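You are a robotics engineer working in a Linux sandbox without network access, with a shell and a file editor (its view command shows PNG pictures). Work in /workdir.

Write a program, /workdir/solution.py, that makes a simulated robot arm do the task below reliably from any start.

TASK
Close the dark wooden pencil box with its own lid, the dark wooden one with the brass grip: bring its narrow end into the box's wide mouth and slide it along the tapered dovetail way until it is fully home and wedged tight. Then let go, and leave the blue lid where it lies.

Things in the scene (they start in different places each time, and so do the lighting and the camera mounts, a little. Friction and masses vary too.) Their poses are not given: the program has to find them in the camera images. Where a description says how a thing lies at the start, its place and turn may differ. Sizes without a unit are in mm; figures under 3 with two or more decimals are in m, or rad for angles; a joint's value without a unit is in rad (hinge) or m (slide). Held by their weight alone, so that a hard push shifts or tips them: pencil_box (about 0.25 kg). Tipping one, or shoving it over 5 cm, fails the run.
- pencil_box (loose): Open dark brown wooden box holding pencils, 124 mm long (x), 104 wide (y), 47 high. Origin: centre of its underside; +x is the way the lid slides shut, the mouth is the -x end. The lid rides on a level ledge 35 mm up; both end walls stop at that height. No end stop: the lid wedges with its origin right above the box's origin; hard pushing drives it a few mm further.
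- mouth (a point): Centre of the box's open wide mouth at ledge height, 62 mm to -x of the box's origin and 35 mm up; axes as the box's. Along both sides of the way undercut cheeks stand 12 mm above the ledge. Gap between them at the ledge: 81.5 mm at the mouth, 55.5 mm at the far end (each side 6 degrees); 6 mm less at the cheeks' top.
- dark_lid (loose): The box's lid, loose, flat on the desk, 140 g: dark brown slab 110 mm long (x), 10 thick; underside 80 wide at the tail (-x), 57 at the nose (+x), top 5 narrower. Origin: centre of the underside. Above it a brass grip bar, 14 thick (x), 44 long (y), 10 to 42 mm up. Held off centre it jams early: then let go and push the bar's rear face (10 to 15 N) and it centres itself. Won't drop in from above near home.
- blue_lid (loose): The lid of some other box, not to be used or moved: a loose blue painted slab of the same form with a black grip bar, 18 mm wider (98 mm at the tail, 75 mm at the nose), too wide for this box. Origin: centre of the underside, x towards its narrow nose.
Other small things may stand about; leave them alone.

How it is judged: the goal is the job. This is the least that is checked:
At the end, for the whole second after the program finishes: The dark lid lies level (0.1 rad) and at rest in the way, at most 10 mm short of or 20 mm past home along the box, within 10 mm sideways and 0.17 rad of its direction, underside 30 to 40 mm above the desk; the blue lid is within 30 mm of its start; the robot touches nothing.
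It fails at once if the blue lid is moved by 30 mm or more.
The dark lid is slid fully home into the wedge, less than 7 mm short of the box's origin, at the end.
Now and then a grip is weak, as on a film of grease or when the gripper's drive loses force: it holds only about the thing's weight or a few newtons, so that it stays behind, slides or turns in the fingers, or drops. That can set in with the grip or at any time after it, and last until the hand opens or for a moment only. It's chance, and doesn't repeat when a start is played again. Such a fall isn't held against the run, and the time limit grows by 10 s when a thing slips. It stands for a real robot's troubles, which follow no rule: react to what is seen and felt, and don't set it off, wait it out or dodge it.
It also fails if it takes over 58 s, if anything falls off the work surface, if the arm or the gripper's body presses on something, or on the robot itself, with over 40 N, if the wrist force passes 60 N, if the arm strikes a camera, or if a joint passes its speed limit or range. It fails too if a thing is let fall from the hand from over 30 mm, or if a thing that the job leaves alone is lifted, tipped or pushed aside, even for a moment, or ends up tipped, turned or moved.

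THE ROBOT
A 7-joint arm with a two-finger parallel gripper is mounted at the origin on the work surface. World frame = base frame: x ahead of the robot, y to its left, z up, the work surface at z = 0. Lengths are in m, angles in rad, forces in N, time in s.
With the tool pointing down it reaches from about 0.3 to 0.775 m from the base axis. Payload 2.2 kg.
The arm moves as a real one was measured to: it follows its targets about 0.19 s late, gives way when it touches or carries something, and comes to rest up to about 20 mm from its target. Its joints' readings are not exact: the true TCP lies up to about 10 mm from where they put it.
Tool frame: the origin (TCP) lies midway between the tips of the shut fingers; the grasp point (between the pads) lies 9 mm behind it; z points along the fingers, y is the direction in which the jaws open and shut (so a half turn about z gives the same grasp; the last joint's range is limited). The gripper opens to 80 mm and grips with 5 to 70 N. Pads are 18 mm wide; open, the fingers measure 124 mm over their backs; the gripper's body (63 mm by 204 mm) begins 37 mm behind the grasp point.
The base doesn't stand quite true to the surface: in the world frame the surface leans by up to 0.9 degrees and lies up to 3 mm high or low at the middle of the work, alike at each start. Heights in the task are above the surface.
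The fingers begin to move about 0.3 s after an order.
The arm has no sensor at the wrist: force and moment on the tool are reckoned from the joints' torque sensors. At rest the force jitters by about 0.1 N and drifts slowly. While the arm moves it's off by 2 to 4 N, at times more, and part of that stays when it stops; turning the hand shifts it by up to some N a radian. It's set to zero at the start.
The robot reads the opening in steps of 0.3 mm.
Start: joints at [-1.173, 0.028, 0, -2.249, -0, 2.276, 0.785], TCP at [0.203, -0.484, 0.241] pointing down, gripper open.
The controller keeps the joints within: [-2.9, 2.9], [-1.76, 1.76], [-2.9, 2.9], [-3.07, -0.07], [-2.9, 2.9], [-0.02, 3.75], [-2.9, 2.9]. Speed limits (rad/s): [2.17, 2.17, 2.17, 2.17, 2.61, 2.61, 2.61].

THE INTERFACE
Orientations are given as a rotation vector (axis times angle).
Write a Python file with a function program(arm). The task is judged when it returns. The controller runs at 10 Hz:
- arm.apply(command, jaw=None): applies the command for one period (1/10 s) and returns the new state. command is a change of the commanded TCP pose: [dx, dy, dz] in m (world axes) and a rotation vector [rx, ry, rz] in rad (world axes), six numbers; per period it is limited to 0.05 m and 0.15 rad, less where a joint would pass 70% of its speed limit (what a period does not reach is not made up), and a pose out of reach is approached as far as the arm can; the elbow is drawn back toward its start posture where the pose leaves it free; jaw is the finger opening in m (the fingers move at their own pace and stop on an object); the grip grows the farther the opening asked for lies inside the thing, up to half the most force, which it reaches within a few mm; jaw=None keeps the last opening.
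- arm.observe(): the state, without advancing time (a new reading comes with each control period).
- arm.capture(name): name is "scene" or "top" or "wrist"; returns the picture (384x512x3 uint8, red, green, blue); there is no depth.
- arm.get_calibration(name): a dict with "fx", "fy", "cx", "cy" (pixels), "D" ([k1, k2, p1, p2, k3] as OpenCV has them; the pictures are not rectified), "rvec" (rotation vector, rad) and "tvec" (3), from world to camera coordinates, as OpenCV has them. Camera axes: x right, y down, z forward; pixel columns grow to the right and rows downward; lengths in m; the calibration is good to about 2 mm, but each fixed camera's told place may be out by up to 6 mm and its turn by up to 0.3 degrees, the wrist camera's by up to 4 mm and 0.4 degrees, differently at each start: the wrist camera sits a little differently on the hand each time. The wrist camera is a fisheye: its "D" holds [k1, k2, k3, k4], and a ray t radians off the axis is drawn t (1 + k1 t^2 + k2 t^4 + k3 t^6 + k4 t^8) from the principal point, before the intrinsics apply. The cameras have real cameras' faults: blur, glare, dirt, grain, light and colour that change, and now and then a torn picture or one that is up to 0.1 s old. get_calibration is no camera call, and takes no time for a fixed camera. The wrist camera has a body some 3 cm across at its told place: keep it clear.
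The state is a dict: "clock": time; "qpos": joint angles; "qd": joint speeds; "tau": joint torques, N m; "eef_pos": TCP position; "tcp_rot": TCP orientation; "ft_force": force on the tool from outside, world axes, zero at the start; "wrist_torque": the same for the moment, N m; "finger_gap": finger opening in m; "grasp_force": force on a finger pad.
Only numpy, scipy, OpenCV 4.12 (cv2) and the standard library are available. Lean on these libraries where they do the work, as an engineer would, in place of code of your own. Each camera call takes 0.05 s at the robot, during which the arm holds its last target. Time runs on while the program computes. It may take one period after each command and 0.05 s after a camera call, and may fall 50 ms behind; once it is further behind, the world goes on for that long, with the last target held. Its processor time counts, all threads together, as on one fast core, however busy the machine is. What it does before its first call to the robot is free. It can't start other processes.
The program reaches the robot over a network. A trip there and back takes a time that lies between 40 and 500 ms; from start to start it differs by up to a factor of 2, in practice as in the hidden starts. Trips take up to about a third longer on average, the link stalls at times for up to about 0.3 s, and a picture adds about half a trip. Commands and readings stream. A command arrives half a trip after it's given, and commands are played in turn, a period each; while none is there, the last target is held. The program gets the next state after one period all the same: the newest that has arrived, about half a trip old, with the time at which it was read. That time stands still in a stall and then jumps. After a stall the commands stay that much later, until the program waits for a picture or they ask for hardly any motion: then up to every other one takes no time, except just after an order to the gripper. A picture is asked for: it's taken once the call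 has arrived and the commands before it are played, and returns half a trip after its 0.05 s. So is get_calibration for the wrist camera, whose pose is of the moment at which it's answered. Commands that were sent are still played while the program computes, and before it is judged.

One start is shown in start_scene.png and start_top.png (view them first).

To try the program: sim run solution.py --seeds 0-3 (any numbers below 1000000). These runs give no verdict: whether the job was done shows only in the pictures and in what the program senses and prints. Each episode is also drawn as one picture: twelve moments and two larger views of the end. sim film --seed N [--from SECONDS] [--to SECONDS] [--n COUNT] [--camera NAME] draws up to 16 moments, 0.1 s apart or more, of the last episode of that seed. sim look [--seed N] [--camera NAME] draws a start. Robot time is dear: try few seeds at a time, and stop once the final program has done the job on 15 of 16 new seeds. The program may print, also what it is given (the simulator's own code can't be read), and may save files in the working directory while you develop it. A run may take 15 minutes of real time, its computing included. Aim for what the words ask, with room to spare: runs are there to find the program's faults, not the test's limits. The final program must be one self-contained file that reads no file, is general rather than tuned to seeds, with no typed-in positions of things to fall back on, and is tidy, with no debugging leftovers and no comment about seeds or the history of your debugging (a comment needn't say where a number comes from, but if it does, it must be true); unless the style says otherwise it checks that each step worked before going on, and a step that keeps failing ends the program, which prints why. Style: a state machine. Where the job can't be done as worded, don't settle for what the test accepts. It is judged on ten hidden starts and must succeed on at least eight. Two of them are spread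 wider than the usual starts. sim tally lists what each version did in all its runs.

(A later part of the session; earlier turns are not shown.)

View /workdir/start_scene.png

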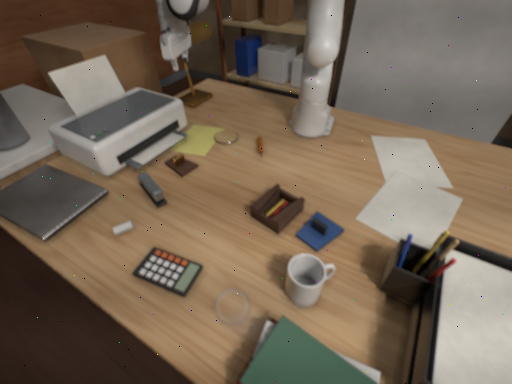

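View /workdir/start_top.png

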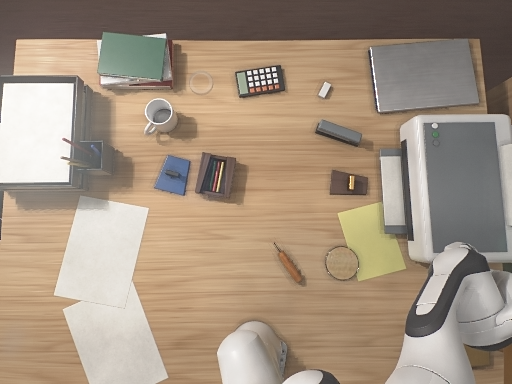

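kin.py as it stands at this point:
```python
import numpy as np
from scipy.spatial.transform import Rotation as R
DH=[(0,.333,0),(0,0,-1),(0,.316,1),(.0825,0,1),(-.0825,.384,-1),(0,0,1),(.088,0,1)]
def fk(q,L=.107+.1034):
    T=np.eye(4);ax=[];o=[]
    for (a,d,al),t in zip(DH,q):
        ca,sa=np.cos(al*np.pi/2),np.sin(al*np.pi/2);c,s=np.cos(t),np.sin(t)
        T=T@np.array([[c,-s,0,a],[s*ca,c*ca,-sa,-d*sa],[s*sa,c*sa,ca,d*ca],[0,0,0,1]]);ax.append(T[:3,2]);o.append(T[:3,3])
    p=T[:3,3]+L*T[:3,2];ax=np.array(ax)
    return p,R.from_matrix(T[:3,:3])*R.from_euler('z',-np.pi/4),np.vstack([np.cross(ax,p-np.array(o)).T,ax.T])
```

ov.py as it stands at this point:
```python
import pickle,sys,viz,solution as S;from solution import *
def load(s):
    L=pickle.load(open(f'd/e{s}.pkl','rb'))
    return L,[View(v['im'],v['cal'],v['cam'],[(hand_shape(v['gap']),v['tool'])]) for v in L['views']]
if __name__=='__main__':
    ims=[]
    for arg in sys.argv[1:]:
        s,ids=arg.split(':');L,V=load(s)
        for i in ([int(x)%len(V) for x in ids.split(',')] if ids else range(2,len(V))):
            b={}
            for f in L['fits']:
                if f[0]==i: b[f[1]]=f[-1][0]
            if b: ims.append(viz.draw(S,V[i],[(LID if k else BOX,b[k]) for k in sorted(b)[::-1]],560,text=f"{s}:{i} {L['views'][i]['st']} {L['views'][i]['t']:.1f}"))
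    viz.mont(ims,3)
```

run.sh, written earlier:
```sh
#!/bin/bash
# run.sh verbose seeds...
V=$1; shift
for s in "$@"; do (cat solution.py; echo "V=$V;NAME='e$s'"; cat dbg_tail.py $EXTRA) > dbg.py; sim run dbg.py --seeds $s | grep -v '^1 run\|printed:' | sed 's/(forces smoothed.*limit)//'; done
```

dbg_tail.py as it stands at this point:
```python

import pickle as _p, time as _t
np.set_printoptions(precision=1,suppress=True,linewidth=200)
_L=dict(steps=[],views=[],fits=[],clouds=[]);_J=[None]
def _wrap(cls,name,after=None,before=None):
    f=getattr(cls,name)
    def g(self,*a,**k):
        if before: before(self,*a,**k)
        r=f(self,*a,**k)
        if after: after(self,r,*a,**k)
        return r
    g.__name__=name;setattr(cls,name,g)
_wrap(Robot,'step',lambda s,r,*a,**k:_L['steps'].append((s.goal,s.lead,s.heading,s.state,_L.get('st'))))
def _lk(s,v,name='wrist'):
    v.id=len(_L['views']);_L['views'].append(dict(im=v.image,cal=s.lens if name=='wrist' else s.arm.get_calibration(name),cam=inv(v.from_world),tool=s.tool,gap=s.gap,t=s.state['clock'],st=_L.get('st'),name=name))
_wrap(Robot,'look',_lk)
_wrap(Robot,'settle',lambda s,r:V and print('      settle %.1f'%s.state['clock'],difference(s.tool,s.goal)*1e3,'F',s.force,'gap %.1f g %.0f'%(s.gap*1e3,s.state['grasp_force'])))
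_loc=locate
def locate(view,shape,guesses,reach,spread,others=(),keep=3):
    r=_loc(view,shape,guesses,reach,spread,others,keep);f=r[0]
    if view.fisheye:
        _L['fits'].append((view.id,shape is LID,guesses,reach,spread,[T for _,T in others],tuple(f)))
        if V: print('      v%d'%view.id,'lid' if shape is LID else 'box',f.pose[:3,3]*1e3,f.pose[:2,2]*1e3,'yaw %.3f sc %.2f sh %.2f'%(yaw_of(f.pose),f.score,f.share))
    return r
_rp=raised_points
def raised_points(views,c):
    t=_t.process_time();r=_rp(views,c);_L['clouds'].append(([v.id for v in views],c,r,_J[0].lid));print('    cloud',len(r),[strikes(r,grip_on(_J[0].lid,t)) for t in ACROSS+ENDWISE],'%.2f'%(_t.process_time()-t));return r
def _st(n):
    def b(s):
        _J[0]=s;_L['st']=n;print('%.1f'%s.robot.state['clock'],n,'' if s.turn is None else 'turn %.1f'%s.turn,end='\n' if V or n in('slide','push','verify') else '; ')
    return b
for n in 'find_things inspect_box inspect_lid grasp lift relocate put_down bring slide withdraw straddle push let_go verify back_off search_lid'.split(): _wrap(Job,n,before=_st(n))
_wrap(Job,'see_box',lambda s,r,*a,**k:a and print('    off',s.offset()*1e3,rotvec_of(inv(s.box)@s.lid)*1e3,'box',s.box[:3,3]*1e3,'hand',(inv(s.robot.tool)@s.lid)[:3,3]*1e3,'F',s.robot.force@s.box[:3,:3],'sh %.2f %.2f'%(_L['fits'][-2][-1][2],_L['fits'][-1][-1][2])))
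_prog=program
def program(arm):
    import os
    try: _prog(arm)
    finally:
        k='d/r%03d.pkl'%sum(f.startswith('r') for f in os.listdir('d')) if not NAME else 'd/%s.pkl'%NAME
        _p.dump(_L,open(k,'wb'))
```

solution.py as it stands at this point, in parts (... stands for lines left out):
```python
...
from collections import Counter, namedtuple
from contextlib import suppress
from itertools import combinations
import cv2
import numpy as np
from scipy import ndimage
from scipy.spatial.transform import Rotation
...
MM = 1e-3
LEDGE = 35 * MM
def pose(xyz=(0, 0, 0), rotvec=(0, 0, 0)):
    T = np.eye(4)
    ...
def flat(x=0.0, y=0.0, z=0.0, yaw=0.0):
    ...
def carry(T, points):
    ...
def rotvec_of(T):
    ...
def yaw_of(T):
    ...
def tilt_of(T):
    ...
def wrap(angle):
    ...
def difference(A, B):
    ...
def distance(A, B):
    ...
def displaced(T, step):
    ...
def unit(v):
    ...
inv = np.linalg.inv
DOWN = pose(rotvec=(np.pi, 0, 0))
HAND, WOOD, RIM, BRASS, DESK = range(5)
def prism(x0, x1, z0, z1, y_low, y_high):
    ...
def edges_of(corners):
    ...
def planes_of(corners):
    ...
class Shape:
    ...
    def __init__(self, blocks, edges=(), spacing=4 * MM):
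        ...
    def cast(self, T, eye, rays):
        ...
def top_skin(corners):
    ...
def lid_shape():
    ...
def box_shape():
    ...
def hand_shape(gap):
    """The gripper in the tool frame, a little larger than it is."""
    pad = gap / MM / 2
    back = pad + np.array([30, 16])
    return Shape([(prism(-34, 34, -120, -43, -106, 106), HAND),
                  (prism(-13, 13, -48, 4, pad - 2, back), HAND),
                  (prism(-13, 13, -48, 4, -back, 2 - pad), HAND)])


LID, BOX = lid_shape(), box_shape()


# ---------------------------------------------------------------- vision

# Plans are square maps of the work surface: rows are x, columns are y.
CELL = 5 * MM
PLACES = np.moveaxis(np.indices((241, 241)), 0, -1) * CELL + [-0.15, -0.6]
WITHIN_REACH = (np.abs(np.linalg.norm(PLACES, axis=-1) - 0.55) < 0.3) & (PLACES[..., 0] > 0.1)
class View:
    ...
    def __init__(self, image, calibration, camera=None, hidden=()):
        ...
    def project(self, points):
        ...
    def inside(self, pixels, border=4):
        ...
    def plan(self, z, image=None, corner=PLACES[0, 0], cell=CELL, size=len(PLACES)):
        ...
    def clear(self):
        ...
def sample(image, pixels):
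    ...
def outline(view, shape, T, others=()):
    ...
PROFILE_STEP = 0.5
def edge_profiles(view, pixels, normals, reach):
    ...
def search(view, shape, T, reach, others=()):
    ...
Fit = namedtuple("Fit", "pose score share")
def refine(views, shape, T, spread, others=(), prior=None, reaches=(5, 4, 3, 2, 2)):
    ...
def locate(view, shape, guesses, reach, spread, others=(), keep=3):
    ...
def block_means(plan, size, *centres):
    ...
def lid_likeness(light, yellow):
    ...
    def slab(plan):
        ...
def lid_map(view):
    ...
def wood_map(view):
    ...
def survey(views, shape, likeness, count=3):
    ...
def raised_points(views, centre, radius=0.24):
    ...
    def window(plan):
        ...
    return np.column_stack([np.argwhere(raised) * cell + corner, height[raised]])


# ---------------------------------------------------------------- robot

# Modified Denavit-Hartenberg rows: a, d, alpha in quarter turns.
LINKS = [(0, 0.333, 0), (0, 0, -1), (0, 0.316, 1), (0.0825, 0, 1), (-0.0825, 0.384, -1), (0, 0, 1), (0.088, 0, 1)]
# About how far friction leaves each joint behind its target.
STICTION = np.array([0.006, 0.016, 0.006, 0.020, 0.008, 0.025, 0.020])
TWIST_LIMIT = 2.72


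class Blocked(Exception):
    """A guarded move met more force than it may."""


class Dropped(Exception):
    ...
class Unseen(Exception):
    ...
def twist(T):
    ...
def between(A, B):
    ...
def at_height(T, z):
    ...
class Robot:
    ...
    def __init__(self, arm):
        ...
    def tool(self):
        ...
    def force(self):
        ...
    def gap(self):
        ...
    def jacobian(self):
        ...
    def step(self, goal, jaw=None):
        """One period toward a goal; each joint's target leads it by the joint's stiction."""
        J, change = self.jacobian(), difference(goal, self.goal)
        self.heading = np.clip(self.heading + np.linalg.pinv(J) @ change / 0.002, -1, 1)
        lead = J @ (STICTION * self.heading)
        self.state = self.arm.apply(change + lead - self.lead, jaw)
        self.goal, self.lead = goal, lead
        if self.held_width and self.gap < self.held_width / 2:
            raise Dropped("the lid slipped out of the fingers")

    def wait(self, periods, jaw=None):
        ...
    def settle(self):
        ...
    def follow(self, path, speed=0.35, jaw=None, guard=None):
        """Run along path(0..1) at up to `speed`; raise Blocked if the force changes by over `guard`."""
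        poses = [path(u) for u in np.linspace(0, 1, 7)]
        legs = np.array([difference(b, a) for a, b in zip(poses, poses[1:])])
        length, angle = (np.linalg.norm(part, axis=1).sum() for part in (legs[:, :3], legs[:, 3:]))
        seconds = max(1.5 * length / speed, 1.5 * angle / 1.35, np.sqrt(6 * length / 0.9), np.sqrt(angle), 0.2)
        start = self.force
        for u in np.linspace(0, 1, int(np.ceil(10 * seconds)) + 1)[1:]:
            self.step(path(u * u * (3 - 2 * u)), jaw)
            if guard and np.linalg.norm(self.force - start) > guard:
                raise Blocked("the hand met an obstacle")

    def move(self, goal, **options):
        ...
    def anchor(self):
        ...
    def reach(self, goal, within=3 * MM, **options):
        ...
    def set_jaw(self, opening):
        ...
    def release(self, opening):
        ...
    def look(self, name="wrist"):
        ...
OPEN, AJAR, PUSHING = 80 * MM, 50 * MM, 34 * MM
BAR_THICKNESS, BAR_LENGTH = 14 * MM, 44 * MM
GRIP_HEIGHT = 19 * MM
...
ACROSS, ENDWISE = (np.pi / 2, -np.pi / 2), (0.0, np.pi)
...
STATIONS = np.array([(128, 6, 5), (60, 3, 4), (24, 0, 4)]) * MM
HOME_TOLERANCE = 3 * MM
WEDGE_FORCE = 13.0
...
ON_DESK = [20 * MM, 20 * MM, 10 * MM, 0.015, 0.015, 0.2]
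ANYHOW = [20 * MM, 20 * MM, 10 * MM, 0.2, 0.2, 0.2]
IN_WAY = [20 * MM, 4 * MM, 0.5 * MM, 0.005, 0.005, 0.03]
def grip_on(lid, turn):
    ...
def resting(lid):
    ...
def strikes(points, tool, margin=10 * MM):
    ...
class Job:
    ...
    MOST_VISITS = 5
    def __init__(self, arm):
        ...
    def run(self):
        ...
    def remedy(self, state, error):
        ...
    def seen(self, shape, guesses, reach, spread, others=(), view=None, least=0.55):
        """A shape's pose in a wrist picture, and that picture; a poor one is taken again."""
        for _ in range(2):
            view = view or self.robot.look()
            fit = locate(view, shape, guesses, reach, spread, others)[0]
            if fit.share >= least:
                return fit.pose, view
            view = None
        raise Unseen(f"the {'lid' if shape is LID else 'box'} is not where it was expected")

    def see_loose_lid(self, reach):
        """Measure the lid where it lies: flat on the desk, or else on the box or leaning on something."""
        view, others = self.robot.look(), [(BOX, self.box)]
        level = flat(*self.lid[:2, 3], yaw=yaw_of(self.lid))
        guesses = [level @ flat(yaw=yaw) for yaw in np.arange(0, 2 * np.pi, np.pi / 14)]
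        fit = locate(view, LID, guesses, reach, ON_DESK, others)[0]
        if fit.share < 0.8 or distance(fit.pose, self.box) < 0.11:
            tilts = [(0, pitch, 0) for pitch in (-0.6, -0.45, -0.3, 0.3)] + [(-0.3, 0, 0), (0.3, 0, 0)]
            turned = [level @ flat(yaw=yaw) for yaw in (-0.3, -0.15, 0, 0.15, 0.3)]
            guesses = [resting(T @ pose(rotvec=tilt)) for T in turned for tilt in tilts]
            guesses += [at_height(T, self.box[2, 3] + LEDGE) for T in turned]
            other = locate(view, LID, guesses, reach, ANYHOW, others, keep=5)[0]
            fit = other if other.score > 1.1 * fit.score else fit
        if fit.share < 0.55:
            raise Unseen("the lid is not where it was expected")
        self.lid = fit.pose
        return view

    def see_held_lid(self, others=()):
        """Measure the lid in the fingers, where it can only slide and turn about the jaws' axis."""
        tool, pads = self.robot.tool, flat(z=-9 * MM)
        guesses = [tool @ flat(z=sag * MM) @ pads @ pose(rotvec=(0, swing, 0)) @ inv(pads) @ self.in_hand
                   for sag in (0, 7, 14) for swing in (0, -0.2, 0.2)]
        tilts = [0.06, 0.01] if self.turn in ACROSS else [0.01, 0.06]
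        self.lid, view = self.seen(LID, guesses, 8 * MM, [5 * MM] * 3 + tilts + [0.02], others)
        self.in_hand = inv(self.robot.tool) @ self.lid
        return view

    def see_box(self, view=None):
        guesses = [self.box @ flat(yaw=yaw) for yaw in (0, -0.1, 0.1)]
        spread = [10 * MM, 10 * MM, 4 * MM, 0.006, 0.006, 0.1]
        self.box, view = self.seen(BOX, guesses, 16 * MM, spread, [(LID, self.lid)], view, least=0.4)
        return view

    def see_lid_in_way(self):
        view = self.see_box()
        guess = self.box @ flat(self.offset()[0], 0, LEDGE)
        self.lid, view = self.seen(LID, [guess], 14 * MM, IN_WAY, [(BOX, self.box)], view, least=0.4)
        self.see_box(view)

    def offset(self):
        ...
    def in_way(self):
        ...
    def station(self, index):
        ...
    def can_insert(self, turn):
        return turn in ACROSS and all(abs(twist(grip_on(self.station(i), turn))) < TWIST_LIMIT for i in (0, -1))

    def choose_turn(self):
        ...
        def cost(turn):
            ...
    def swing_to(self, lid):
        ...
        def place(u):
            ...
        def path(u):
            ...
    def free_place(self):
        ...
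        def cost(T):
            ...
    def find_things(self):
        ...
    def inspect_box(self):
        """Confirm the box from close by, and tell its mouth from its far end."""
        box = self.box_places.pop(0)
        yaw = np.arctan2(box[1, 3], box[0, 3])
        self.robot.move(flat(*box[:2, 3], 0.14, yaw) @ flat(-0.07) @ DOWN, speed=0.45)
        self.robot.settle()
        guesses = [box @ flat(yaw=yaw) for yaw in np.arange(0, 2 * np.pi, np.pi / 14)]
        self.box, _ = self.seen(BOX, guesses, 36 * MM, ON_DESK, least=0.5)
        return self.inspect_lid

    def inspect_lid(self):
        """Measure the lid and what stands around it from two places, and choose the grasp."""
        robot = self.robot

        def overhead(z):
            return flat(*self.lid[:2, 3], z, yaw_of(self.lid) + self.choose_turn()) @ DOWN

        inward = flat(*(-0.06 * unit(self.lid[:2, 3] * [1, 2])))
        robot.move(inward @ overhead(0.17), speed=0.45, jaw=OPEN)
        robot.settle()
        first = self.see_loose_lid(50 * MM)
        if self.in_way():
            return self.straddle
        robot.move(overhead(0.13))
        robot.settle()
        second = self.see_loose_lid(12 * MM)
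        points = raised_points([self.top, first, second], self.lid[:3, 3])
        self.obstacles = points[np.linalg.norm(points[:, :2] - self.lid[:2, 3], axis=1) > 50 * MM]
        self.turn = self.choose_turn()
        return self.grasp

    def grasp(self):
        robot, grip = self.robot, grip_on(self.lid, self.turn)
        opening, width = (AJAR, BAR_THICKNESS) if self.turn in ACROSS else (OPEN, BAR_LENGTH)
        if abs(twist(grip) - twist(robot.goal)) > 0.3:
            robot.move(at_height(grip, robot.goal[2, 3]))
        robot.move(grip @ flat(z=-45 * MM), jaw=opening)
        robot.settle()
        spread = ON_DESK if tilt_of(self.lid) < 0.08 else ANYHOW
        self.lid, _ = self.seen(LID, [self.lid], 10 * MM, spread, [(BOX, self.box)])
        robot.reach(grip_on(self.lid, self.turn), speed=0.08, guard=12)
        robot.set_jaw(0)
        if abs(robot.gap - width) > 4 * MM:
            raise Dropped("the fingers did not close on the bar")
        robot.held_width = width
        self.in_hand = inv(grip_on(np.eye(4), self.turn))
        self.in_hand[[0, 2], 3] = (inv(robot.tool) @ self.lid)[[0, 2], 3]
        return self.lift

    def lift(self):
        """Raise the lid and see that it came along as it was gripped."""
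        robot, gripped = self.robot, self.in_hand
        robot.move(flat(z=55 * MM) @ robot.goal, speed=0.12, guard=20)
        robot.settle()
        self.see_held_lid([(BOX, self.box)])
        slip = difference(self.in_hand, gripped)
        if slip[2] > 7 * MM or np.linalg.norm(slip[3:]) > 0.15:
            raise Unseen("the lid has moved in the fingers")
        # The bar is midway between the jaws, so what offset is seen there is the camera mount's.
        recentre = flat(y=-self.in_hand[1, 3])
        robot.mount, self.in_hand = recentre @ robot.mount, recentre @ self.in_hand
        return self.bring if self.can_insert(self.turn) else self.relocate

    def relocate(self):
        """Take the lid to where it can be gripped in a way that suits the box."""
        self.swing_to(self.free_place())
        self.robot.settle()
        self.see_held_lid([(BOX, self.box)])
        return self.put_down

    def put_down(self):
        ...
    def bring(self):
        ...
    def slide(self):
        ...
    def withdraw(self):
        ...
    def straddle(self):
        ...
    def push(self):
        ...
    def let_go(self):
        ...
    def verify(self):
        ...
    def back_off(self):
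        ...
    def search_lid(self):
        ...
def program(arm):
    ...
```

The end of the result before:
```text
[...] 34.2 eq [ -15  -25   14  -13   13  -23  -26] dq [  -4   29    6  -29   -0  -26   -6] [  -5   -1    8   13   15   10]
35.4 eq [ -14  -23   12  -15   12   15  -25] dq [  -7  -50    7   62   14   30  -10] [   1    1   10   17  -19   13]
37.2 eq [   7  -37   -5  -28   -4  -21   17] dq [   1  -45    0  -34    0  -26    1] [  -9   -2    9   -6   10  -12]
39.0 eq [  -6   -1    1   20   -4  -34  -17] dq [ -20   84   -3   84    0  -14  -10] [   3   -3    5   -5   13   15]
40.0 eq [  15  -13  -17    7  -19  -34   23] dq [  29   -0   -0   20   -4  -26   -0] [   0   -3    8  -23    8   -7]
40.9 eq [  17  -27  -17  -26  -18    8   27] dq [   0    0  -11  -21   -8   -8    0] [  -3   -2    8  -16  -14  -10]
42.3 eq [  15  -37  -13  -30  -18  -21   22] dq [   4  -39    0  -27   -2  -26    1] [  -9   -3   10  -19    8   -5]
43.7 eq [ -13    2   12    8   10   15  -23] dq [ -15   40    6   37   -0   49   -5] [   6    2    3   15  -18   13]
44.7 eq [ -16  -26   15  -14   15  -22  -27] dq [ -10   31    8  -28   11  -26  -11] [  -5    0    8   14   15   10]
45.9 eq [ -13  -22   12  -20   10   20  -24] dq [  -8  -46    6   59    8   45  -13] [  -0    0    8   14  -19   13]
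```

```bash
cd /workdir; cat > a4.py <<'E'
import pickle,sys;from kin import fk;from solution import *
from scipy.optimize import least_squares
np.set_printoptions(precision=2,suppress=True,linewidth=220)
A=pickle.load(open('d/cmd0.pkl','rb'));B=[(pose(p,r),s) for p,r,s in pickle.load(open('d/p1.pkl','rb'))[1]]
KQ=np.array([40,30,50,25,35,25,10.])
D=[]
for S in (A,B):
    h=np.zeros(7)
    for i,(C,s) in enumerate(S):
        if i: h=np.clip(h+(s['qpos']-S[i-1][1]['qpos'])/.002,-1,1)
        if 7<i<len(S)-1 and np.allclose(C,S[i-1][0],atol=7e-4) and np.allclose(C,S[i-3][0],atol=2e-3) and not np.allclose(C,S[i+1][0],atol=7e-4):
            dq=s['qpos']-S[i-(8 if S is A else 12)][1]['qpos']
            if (np.abs(dq[[1,3,5]])>.003).all(): D.append((fk(s['qpos'],.2192)[2],difference(C,pose(s['eef_pos'],s['tcp_rot'])),h.copy(),s['finger_gap']<.02))
print(len(D));W=np.array([1,1,1,.2,.2,.2])*1e3
def res(p):
    r=[]
    for J,e,h,held in D:
        K=np.diag(KQ)+J.T@np.diag([p[0]]*3+[p[1]]*3)@J
        r.append((J@np.linalg.solve(K,p[2:9]*h+held*1.37*J[2])+p[9:15]-e)*W)
    return np.ravel(r)
r=least_squares(res,np.r_[750,15,np.ones(7)*.5,np.zeros(6)],loss='soft_l1',x_scale=np.r_[100,5,np.ones(7),np.ones(6)*.01])
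print(r.x[:9],r.x[9:]*1e3);print(r.fun.reshape(-1,6).std(0),np.std([d[1]*W for d in D],0))
E
python3 a4.py
```

```text
29
[395.68   2.93   0.91   0.82   1.1    1.15   0.25   0.82   0.22] [-1.69 -0.44  4.12 -2.44 -4.04  3.23]
[1.88 1.68 1.39 1.38 0.85 1.82] [4.96 2.34 3.25 2.94 2.94 2.91]
```

```bash
cd /workdir; cat > ed.py <<'E'
def ed(*pairs,f='solution.py'):
    s=open(f).read()
    for p in pairs:
        if len(p)==2:
            assert s.count(p[0])>=1,p[0];s=s.replace(*p)
        else:
            a=s.index(p[0]);b=s.index(p[1],a);s=s[:a]+p[2]+s[b:]
    open(f,'w').write(s)
E
python3 - <<'E'
from ed import ed
ed(('# About how far friction','TWIST_LIMIT','''# The arm as springs in its joints and at its tool, and the joints' dry friction (N m), set a little low.
JOINT_STIFFNESS = np.diag([40, 30, 50, 25, 35, 25, 10])
TOOL_STIFFNESS = np.diag([400, 400, 400, 3, 3, 3])
FRICTION = np.array([0.65, 0.72, 0.75, 1.0, 0.2, 0.72, 0.18])
'''),
("each joint's target leads it by the joint's stiction","the command leads the goal by what the joints' friction holds back"),
('lead = J @ (STICTION * self.heading)','lead = J @ np.linalg.solve(JOINT_STIFFNESS + J.T @ TOOL_STIFFNESS @ J, FRICTION * self.heading)'),
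('''        seconds = max(1.5 * length / speed, 1.5 * angle / 1.35''','''        angle = max(angle, abs(twist(poses[-1]) - twist(poses[0])))
        seconds = max(1.5 * length / speed, 1.5 * angle / 1.35'''),
('    """The gripper in the tool frame','LID, BOX =','''    """What the gripper hides from the wrist camera, in the tool frame."""
    pad = gap / MM / 2 + 0.5
    back = pad + np.array([26, 11])
    return Shape([(prism(-22, 22, -120, -50, -106, 106), HAND),
                  (prism(-11, 11, -52, 2, pad, back), HAND),
                  (prism(-11, 11, -52, 2, -back, -pad), HAND)])


'''),
('''            fit = other if other.score > 1.1 * fit.score else fit''','''            if other.score > 1.1 * fit.score and (tilt_of(other.pose) > 0.18 or other.pose[2, 3] > 20 * MM):
                fit = other'''),
('    def see_held_lid','    def see_box','''    def see_held_lid(self, least_gain=1.15):
        """Measure the lid in the fingers, where it can only slide and turn about the jaws' axis.

        It counts as having moved only if that fits the picture `least_gain` times better.
        """
        view, others = self.robot.look(), [(BOX, self.box)]
        tool, pads = self.robot.tool, flat(z=-9 * MM)
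        self.lid = tool @ self.in_hand
        guesses = [tool @ flat(z=sag * MM) @ pads @ pose(rotvec=(0, swing, 0)) @ inv(pads) @ self.in_hand
                   for sag in (0, 7, 14) for swing in (0, -0.2, 0.2)]
        tilts = [0.04, 0.01] if self.turn in ACROSS else [0.01, 0.04]
        fit, view = self.seen(LID, guesses, 6 * MM, [3 * MM] * 3 + tilts + [0.02], others, view)
        unmoved = refine([view], LID, self.lid, [0.01 * MM] * 6, others, reaches=(2,))
        if fit.score > least_gain * unmoved.score:
            self.lid, self.in_hand = fit.pose, inv(tool) @ fit.pose
        return view

'''),
("A shape's pose in a wrist picture","A shape's fit to a wrist picture"),
('return fit.pose, view','return fit, view'),
('''4 * MM, 0.006, 0.006, 0.1]
        self.box, view = self.seen(BOX, guesses, 16 * MM, spread, [(LID, self.lid)], view, least=0.4)''','''2 * MM, 0.002, 0.002, 0.05]
        fit, view = self.seen(BOX, guesses, 16 * MM, spread, [(LID, self.lid)], view, least=0.4)
        self.box = fit.pose'''),
('''        self.lid, view = self.seen(LID, [guess], 14 * MM, IN_WAY, [(BOX, self.box)], view, least=0.4)''','''        fit, view = self.seen(LID, [guess], 14 * MM, IN_WAY, [(BOX, self.box)], view, least=0.4)
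        self.lid = fit.pose'''),
('self.box, _ = self.seen(BOX, guesses, 36 * MM, ON_DESK, least=0.5)','self.box = self.seen(BOX, guesses, 36 * MM, ON_DESK, least=0.5)[0].pose'),
('self.lid, _ = self.seen(LID, [self.lid], 10 * MM, spread, [(BOX, self.box)])','self.lid = self.seen(LID, [self.lid], 10 * MM, spread, [(BOX, self.box)])[0].pose'),
('''self.see_held_lid([(BOX, self.box)])
        slip''','''self.see_held_lid(least_gain=0)
        slip'''),
('self.see_held_lid([(BOX, self.box)])','self.see_held_lid()'),
('''            robot.settle()
            self.see_lid_in_way()
            shove''','''            robot.settle()
            self.lid = robot.tool @ inv(grip_on(flat(play), self.turn))
            self.see_lid_in_way()
            shove'''),
)
ed(("_L.get('st'))))\ndef _lk","_L.get('st'))))\n_wrap(Robot,'anchor',lambda s,r:_L.setdefault('anchors',{}).__setitem__(len(_L['steps']),s.goal))\ndef _lk"),("[strikes(r,","[int(strikes(r,"),(",t)) for t in ACROSS",",t))) for t in ACROSS"),f='dbg_tail.py')
E
./run.sh 1 0; python3 ov.py 0:6,9,10,11,-2,-1
```

View /workdir/m.png

```text
seed 0: stopped at 58.00 s: out of time (58.0 s, 2.3 s of it while the program computed)
  peaks : {'wrist_N': 2.29, 'joint_speed': 0.54}
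    0.0 find_things 
    0.4 inspect_box 
          settle 4.0 [  2.1   1.   -5.    8.5  -1.7 -16.7] F [-8.1 -2.7 -0.5] gap 80.5 g 0
          v2 box [718.1  64.8   4.6] [-2.9 11.8] yaw -0.327 sc 0.38 sh 0.76
    4.2 inspect_lid 
          settle 7.1 [ 1.9 -2.6 -3.8 24.1 41.1 -5.3] F [ -5.5 -10.5  -1.1] gap 80.0 g 0
          v3 lid [ 487.3 -270.4    0.1] [2.5 5. ] yaw 0.130 sc 0.55 sh 0.85
          settle 8.8 [-0.5 -1.  -4.7 36.3 45.4 -7.6] F [ -4.5 -10.9  -1. ] gap 80.0 g 0
          v4 lid [ 486.6 -270.3   -0.9] [2.6 4.5] yaw 0.129 sc 0.51 sh 0.87
        cloud 320 [27, 27, 27, 27] 0.10
    9.0 grasp turn 1.6
          settle 10.3 [-4.6  2.6 -6.3 31.5 42.2  2.7] F [ -3.7 -11.5  -0.4] gap 50.1 g 0
          v5 lid [ 487.8 -267.2   -0.7] [7.6 8.9] yaw 0.131 sc 0.42 sh 0.78
          settle 11.8 [-0.1  0.   1.9 -1.1  0.   0.1] F [ -4.3 -11.1  -0.5] gap 50.1 g 0
    12.6 lift turn 1.6
          settle 14.1 [ 4.1 -3.3  0.9 -4.6  3.8 -0.8] F [ -5.  -10.9  -2.1] gap 13.9 g 35
          v6 lid [ 492.5 -268.4   54.1] [16.5  7.4] yaw 0.131 sc 0.53 sh 0.95
    14.2 bring turn 1.6
          settle 17.1 [  3.1  -3.8   0.  -11.5  16.5   3.7] F [ -6.2 -10.2  -1.7] gap 13.9 g 35
    17.1 slide turn 1.6
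          v7 lid [592.4 105.1  51. ] [13.1 21.5] yaw -0.323 sc 0.54 sh 0.93
          v7 box [718.8  68.1   4.5] [-3.  11.2] yaw -0.320 sc 0.34 sh 0.71
        off [-131.3   -5.1   12.3] [-17.1  10.5  -2.4] box [718.8  68.1   4.5] hand [ 2.1  0.  20.1] F [ -2.9 -11.8  -2.2] sh 0.93 0.71
          settle 18.1 [ -0.2  -1.5  -0.3   0.5   0.8 -10.7] F [-5.9 -9.1 -1.7] gap 13.9 g 35
          v8 lid [597.5 107.6  44.8] [-4.3  2.1] yaw -0.331 sc 0.54 sh 0.95
          v8 box [718.8  68.3   4.4] [-3.1 10.6] yaw -0.320 sc 0.33 sh 0.68
        off [-127.4   -1.3    6.2] [  0.6   0.5 -11.6] box [718.8  68.3   4.4] hand [ 2.1  0.  20.1] F [ -2.8 -11.2  -2.1] sh 0.95 0.68
          settle 20.3 [ 0.6  2.6 -0.4 -0.8 -3.7  0.4] F [-6.7 -8.8 -2.1] gap 13.9 g 35
          v9 lid [661.3  89.2  38.8] [ 4.5 36.6] yaw -0.313 sc 0.54 sh 0.93
          v9 box [717.8  67.4   5.3] [-3.2 10.6] yaw -0.336 sc 0.31 sh 0.67
        off [-59.5   3.    1.8] [ 0.7 -3.7 16.5] box [717.8  67.4   5.3] hand [ 2.1  0.  20.1] F [ -3.2 -10.8  -2.1] sh 0.93 0.67
          settle 21.8 [ 0.1 -1.6  0.9 -4.  -1.2 -0.4] F [-6.3 -8.4 -3.2] gap 13.9 g 35
          v10 lid [694.9  74.   40.1] [ 5.9 35.2] yaw -0.330 sc 0.49 sh 0.89
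          v10 box [717.8  66.1   4.8] [-3.3 10.6] yaw -0.335 sc 0.30 sh 0.66
        off [-23.7  -0.2   1.4] [-3.3 -2.4 -1.7] box [717.8  66.1   4.8] hand [ 2.1  0.  20.1] F [ -3.3 -10.1  -3. ] sh 0.89 0.66
    22.7 push turn 1.6
          v11 box [717.6  65.9   5. ] [-3.2 10.6] yaw -0.332 sc 0.30 sh 0.66
          v11 lid [694.5  73.6  39.6] [-4.6 11.3] yaw -0.334 sc 0.40 sh 0.68
          v11 box [717.5  65.9   5. ] [-3.3 10.6] yaw -0.330 sc 0.30 sh 0.64
        off [-24.   -0.4  -0.3] [-0.3 -1.5 -4. ] box [717.5  65.9   5. ] hand [ 0.8 -2.  23. ] F [ -3.2 -10.3  -1.7] sh 0.68 0.64
          settle 25.1 [-2.6  1.   2.5  2.3  4.9 -0. ] F [-8.7 -9.3  0.4] gap 34.1 g 1
          v12 box [724.8  62.9   5.4] [-3.4 10.4] yaw -0.321 sc 0.30 sh 0.62
          v12 lid [719.3  67.9  40. ] [-6.  11.3] yaw -0.324 sc 0.55 sh 0.94
          v12 box [724.7  63.1   5.4] [-3.4 10.4] yaw -0.326 sc 0.27 sh 0.53
        off [-6.5  2.5 -0.3] [-0.1 -2.8  1.9] box [724.7  63.1   5.4] hand [  2.  -10.   21.7] F [ -5.4 -11.6   0.1] sh 0.94 0.53
          settle 26.1 [-2.6  1.1  2.6  2.4  4.6  0. ] F [-8.5 -9.4  1.9] gap 34.1 g 1
          v13 box [728.3  61.8   5.4] [-3.5 10.3] yaw -0.320 sc 0.31 sh 0.64
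          v13 lid [723.2  66.8  40. ] [-6.1 11.1] yaw -0.324 sc 0.57 sh 0.94
          v13 box [728.3  61.9   5.4] [-3.6 10.2] yaw -0.322 sc 0.27 sh 0.57
        off [-6.2  2.7 -0.3] [-0.1 -2.7 -1.2] box [728.3  61.9   5.4] hand [  2.2 -10.   21.7] F [ -5.1 -11.7   1.7] sh 0.94 0.57
    26.2 let_go turn 1.6
          settle 28.7 [ 1.1  0.4 -0.   3.9 -2.2  2.3] F [-5.9 -9.5 -0.5] gap 80.0 g 0
    28.7 verify turn 1.6
          v14 box [728.5  60.5   5.7] [-3.7 10.3] yaw -0.329 sc 0.24 sh 0.51
          v14 lid [723.5  64.   40.5] [-5.  10.6] yaw -0.325 sc 0.58 sh 0.96
          v14 box [728.5  60.5   5.6] [-3.7 10.4] yaw -0.327 sc 0.23 sh 0.51
        off [-5.7  1.4 -0.1] [ 0.2 -1.3  2. ] box [728.5  60.5   5.6] hand [-0.6 -4.9 78.6] F [ -2.6 -10.8  -0.5] sh 0.96 0.51
    29.0 s, verify: the lid is not home (6 mm short)
    29.0 back_off turn 1.6
    30.1 inspect_lid turn 1.6
          settle 31.8 [ 0.9  0.  -0.   4.5 -1.8  0.2] F [-6.6 -9.6 -0.5] gap 80.0 g 0
          v15 lid [733.3  54.6   7.9] [-1.5  0.6] yaw 2.841 sc 0.45 sh 0.79
          v15 lid [723.   61.8  38.4] [-2.3 30.9] yaw -0.327 sc 0.64 sh 0.93
    32.0 straddle turn 1.6
          v16 box [729.4  59.7   4.3] [-3.7 10.4] yaw -0.326 sc 0.35 sh 0.72
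          v16 lid [722.8  63.2  39.3] [-3.7 10.4] yaw -0.319 sc 0.66 sh 0.97
          v16 box [729.5  59.6   4. ] [-3.7 10.5] yaw -0.328 sc 0.35 sh 0.72
        off [-7.2  0.9  0.4] [0.1 0.  8.4] box [729.5  59.6   4. ] hand [ 26.8  51.3 130.8] F [ -2.9 -11.2  -0.4] sh 0.97 0.72
          settle 33.9 [ 0.7  2.6 -1.  16.1 -7.1  5.4] F [-7.  -9.4 -0.9] gap 50.1 g 0
          settle 35.2 [-3.2 -0.2  0.2 -1.1 13.1  4.5] F [-6.6 -9.1 -1.3] gap 50.1 g 0
          settle 35.7 [-0.1 -0.2  1.7 -0.2  0.9 -0.2] F [ -6.7 -10.3  -1.3] gap 50.1 g 0
    35.7 push turn 1.6
          v17 box [728.7  62.2   5.1] [-3.9 10.4] yaw -0.323 sc 0.27 sh 0.58
          v17 lid [723.2  66.7  39.8] [-5.7 11.2] yaw -0.328 sc 0.41 sh 0.64
          v17 box [728.6  62.4   5.3] [-4.1 10.4] yaw -0.325 sc 0.27 sh 0.58
        off [-6.3  2.  -0.5] [-0.2 -1.8 -2.8] box [728.6  62.4   5.3] hand [ 3.6 -0.9 20. ] F [ -3.8 -12.2  -1.1] sh 0.64 0.58
          settle 37.5 [-0.3  0.2  1.3 -2.6 -1.1 -6.9] F [ -7.6 -11.    1.1] gap 50.1 g 1
          v18 box [737.4  59.8   5.4] [-4.1 10.5] yaw -0.325 sc 0.26 sh 0.58
          v18 lid [732.9  64.7  40. ] [-7.  11.5] yaw -0.326 sc 0.59 sh 0.97
          v18 box [737.4  59.9   5.4] [-4.2 10.6] yaw -0.326 sc 0.27 sh 0.58
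        off [-5.5  2.8 -0.3] [ 0.  -2.9 -0.1] box [737.4  59.9   5.4] hand [  3.1 -18.3  20.6] F [ -3.6 -12.9   1. ] sh 0.97 0.58
    37.7 let_go turn 1.6
          settle 39.7 [ 3.5  0.2 -1.1 -1.5 -7.9 -4.1] F [-6.5 -8.7 -0.1] gap 80.0 g 0
    39.7 verify turn 1.6
          v19 box [737.9  58.1   5.3] [-4.2 10.6] yaw -0.325 sc 0.23 sh 0.54
          v19 lid [733.5  62.1  40.2] [-5.2 11. ] yaw -0.323 sc 0.64 sh 1.00
          v19 box [737.9  58.1   5.2] [-4.3 10.6] yaw -0.325 sc 0.24 sh 0.55
        off [-5.2  2.  -0. ] [-0.1 -1.1  2.1] box [737.9  58.1   5.2] hand [  0.  -13.4  78. ] F [ -3.5 -10.3   0. ] sh 1.00 0.55
    39.9 s, verify: the lid is not home (5 mm short)
    39.9 back_off turn 1.6
    41.0 inspect_lid turn 1.6
          settle 42.5 [ 3.5 -2.3 -0.9 -9.7 -8.2 -9.4] F [ -6.4 -10.3  -1.1] gap 80.0 g 0
          v20 lid [742.7  52.8   8.1] [-1.5  0.6] yaw 2.847 sc 0.46 sh 0.79
          v20 lid [732.9  61.2  38.9] [-2.8  6.9] yaw -0.316 sc 0.67 sh 0.97
    42.6 straddle turn 1.6
          v21 box [738.3  58.    4.8] [-4.3 10.6] yaw -0.327 sc 0.36 sh 0.72
          v21 lid [736.4  73.   39.8] [-4.3 10.7] yaw -0.317 sc 0.32 sh 0.49
          v21 box [738.3  58.    4.7] [-4.4 10.7] yaw -0.326 sc 0.36 sh 0.73
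        off [-6.3 13.3  0.2] [-0.   0.1  9.3] box [738.3  58.    4.7] hand [ 41.9  46.3 129.6] F [ -2.7 -11.7  -0.9] sh 0.49 0.73
          settle 44.5 [ 2.9  1.1 -1.3  0.2 -8.1  4.2] F [ -7.6 -10.   -1.7] gap 50.1 g 0
          settle 45.8 [-2.8  0.9 -0.4 -1.6  7.  -1.8] F [-7.1 -9.7 -0.6] gap 50.1 g 0
    45.8 push turn 1.6
          v22 box [738.9  60.1   5.1] [-4.4 10.7] yaw -0.331 sc 0.27 sh 0.52
          v22 lid [733.6  65.1  40. ] [-4.9 10.8] yaw -0.331 sc 0.44 sh 0.72
          v22 box [738.8  60.2   5.4] [-4.5 10.7] yaw -0.328 sc 0.26 sh 0.51
        off [-6.2  2.7 -0.3] [ 0.  -0.4 -2.3] box [738.8  60.2   5.4] hand [-8.6  2.2 19.1] F [ -3.7 -11.1  -0.7] sh 0.72 0.51
          settle 47.8 [ -0.7  -1.1   1.8  -1.5   0.2 -14.3] F [-8.5 -9.3  0. ] gap 50.1 g 1
          v23 box [746.1  54.5   5.4] [-4.5 10.8] yaw -0.338 sc 0.26 sh 0.54
          v23 lid [742.   59.3  40.2] [-6.9 11.7] yaw -0.335 sc 0.58 sh 0.97
          v23 box [746.1  54.6   5.5] [-4.5 10.8] yaw -0.340 sc 0.26 sh 0.54
        off [-5.1  2.7 -0.3] [-0.  -2.5  4.7] box [746.1  54.6   5.5] hand [  0.9 -18.2  21. ] F [ -4.8 -11.6   0.1] sh 0.97 0.54
    47.9 let_go turn 1.6
          settle 50.0 [  3.   -1.7  -0.3  -0.6  -6.1 -12. ] F [ -6.1 -10.7  -0.3] gap 80.0 g 0
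    50.0 verify turn 1.6
          v24 box [746.3  52.8   5.5] [-4.6 10.8] yaw -0.340 sc 0.26 sh 0.59
          v24 lid [742.3  56.6  40.3] [-6.  11.5] yaw -0.335 sc 0.66 sh 1.00
          v24 box [746.3  52.8   5.5] [-4.7 10.9] yaw -0.341 sc 0.26 sh 0.59
        off [-4.7  1.9 -0.1] [-0.2 -1.4  5.6] box [746.3  52.8   5.5] hand [ -1.8 -13.5  78.7] F [ -2.1 -12.   -0.5] sh 1.00 0.59
    50.2 s, verify: the lid is not home (5 mm short)
    50.2 back_off turn 1.6
    51.2 inspect_lid turn 1.6
          settle 52.7 [  3.1  -4.4  -0.   -9.5  -5.7 -12. ] F [ -6.1 -10.3  -1.9] gap 80.0 g 0
          v25 lid [752.   48.5   7.4] [-1.3  0.6] yaw -0.271 sc 0.44 sh 0.79
          v25 lid [740.4  52.9  40.1] [24.4 93.7] yaw -0.347 sc 0.58 sh 0.83
    52.9 straddle turn 1.6
          v26 box [746.8  52.4   4.4] [-4.6 10.9] yaw -0.340 sc 0.40 sh 0.78
          v26 lid [745.7  67.8  39.3] [-4.6 11. ] yaw -0.326 sc 0.31 sh 0.53
          v26 box [746.9  52.4   4.1] [-4.6 11. ] yaw -0.340 sc 0.36 sh 0.70
        off [-6.  13.8  0.4] [-0.   0.1 14. ] box [746.9  52.4   4.1] hand [ 44.4  46.5 130.7] F [ -2.  -11.6  -1.5] sh 0.53 0.70
          settle 54.7 [ 1.8 -1.2 -0.1 -0.1 -3.5  2. ] F [-7.  -8.8 -0.6] gap 50.1 g 0
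          settle 56.0 [-2.2 -1.  -0.5 -1.   4.6 -1.4] F [-6.8 -9.8 -0.8] gap 50.1 g 0
    56.0 push turn 1.6
          v27 box [747.4  54.7   5. ] [-4.7 11. ] yaw -0.340 sc 0.23 sh 0.48
          v27 lid [742.2  59.1  39.9] [-4.8 11.3] yaw -0.344 sc 0.44 sh 0.70
          v27 box [747.3  54.7   5.3] [-4.8 11. ] yaw -0.338 sc 0.23 sh 0.48
        off [-5.9  2.1 -0.4] [-0.4 -0.1 -6.5] box [747.3  54.7   5.3] hand [-7.9  0.8 18.8] F [ -3.4 -12.1  -1.9] sh 0.70 0.48
seed 0 drawn, picture: /workdir/pics/film_23_0.png
```

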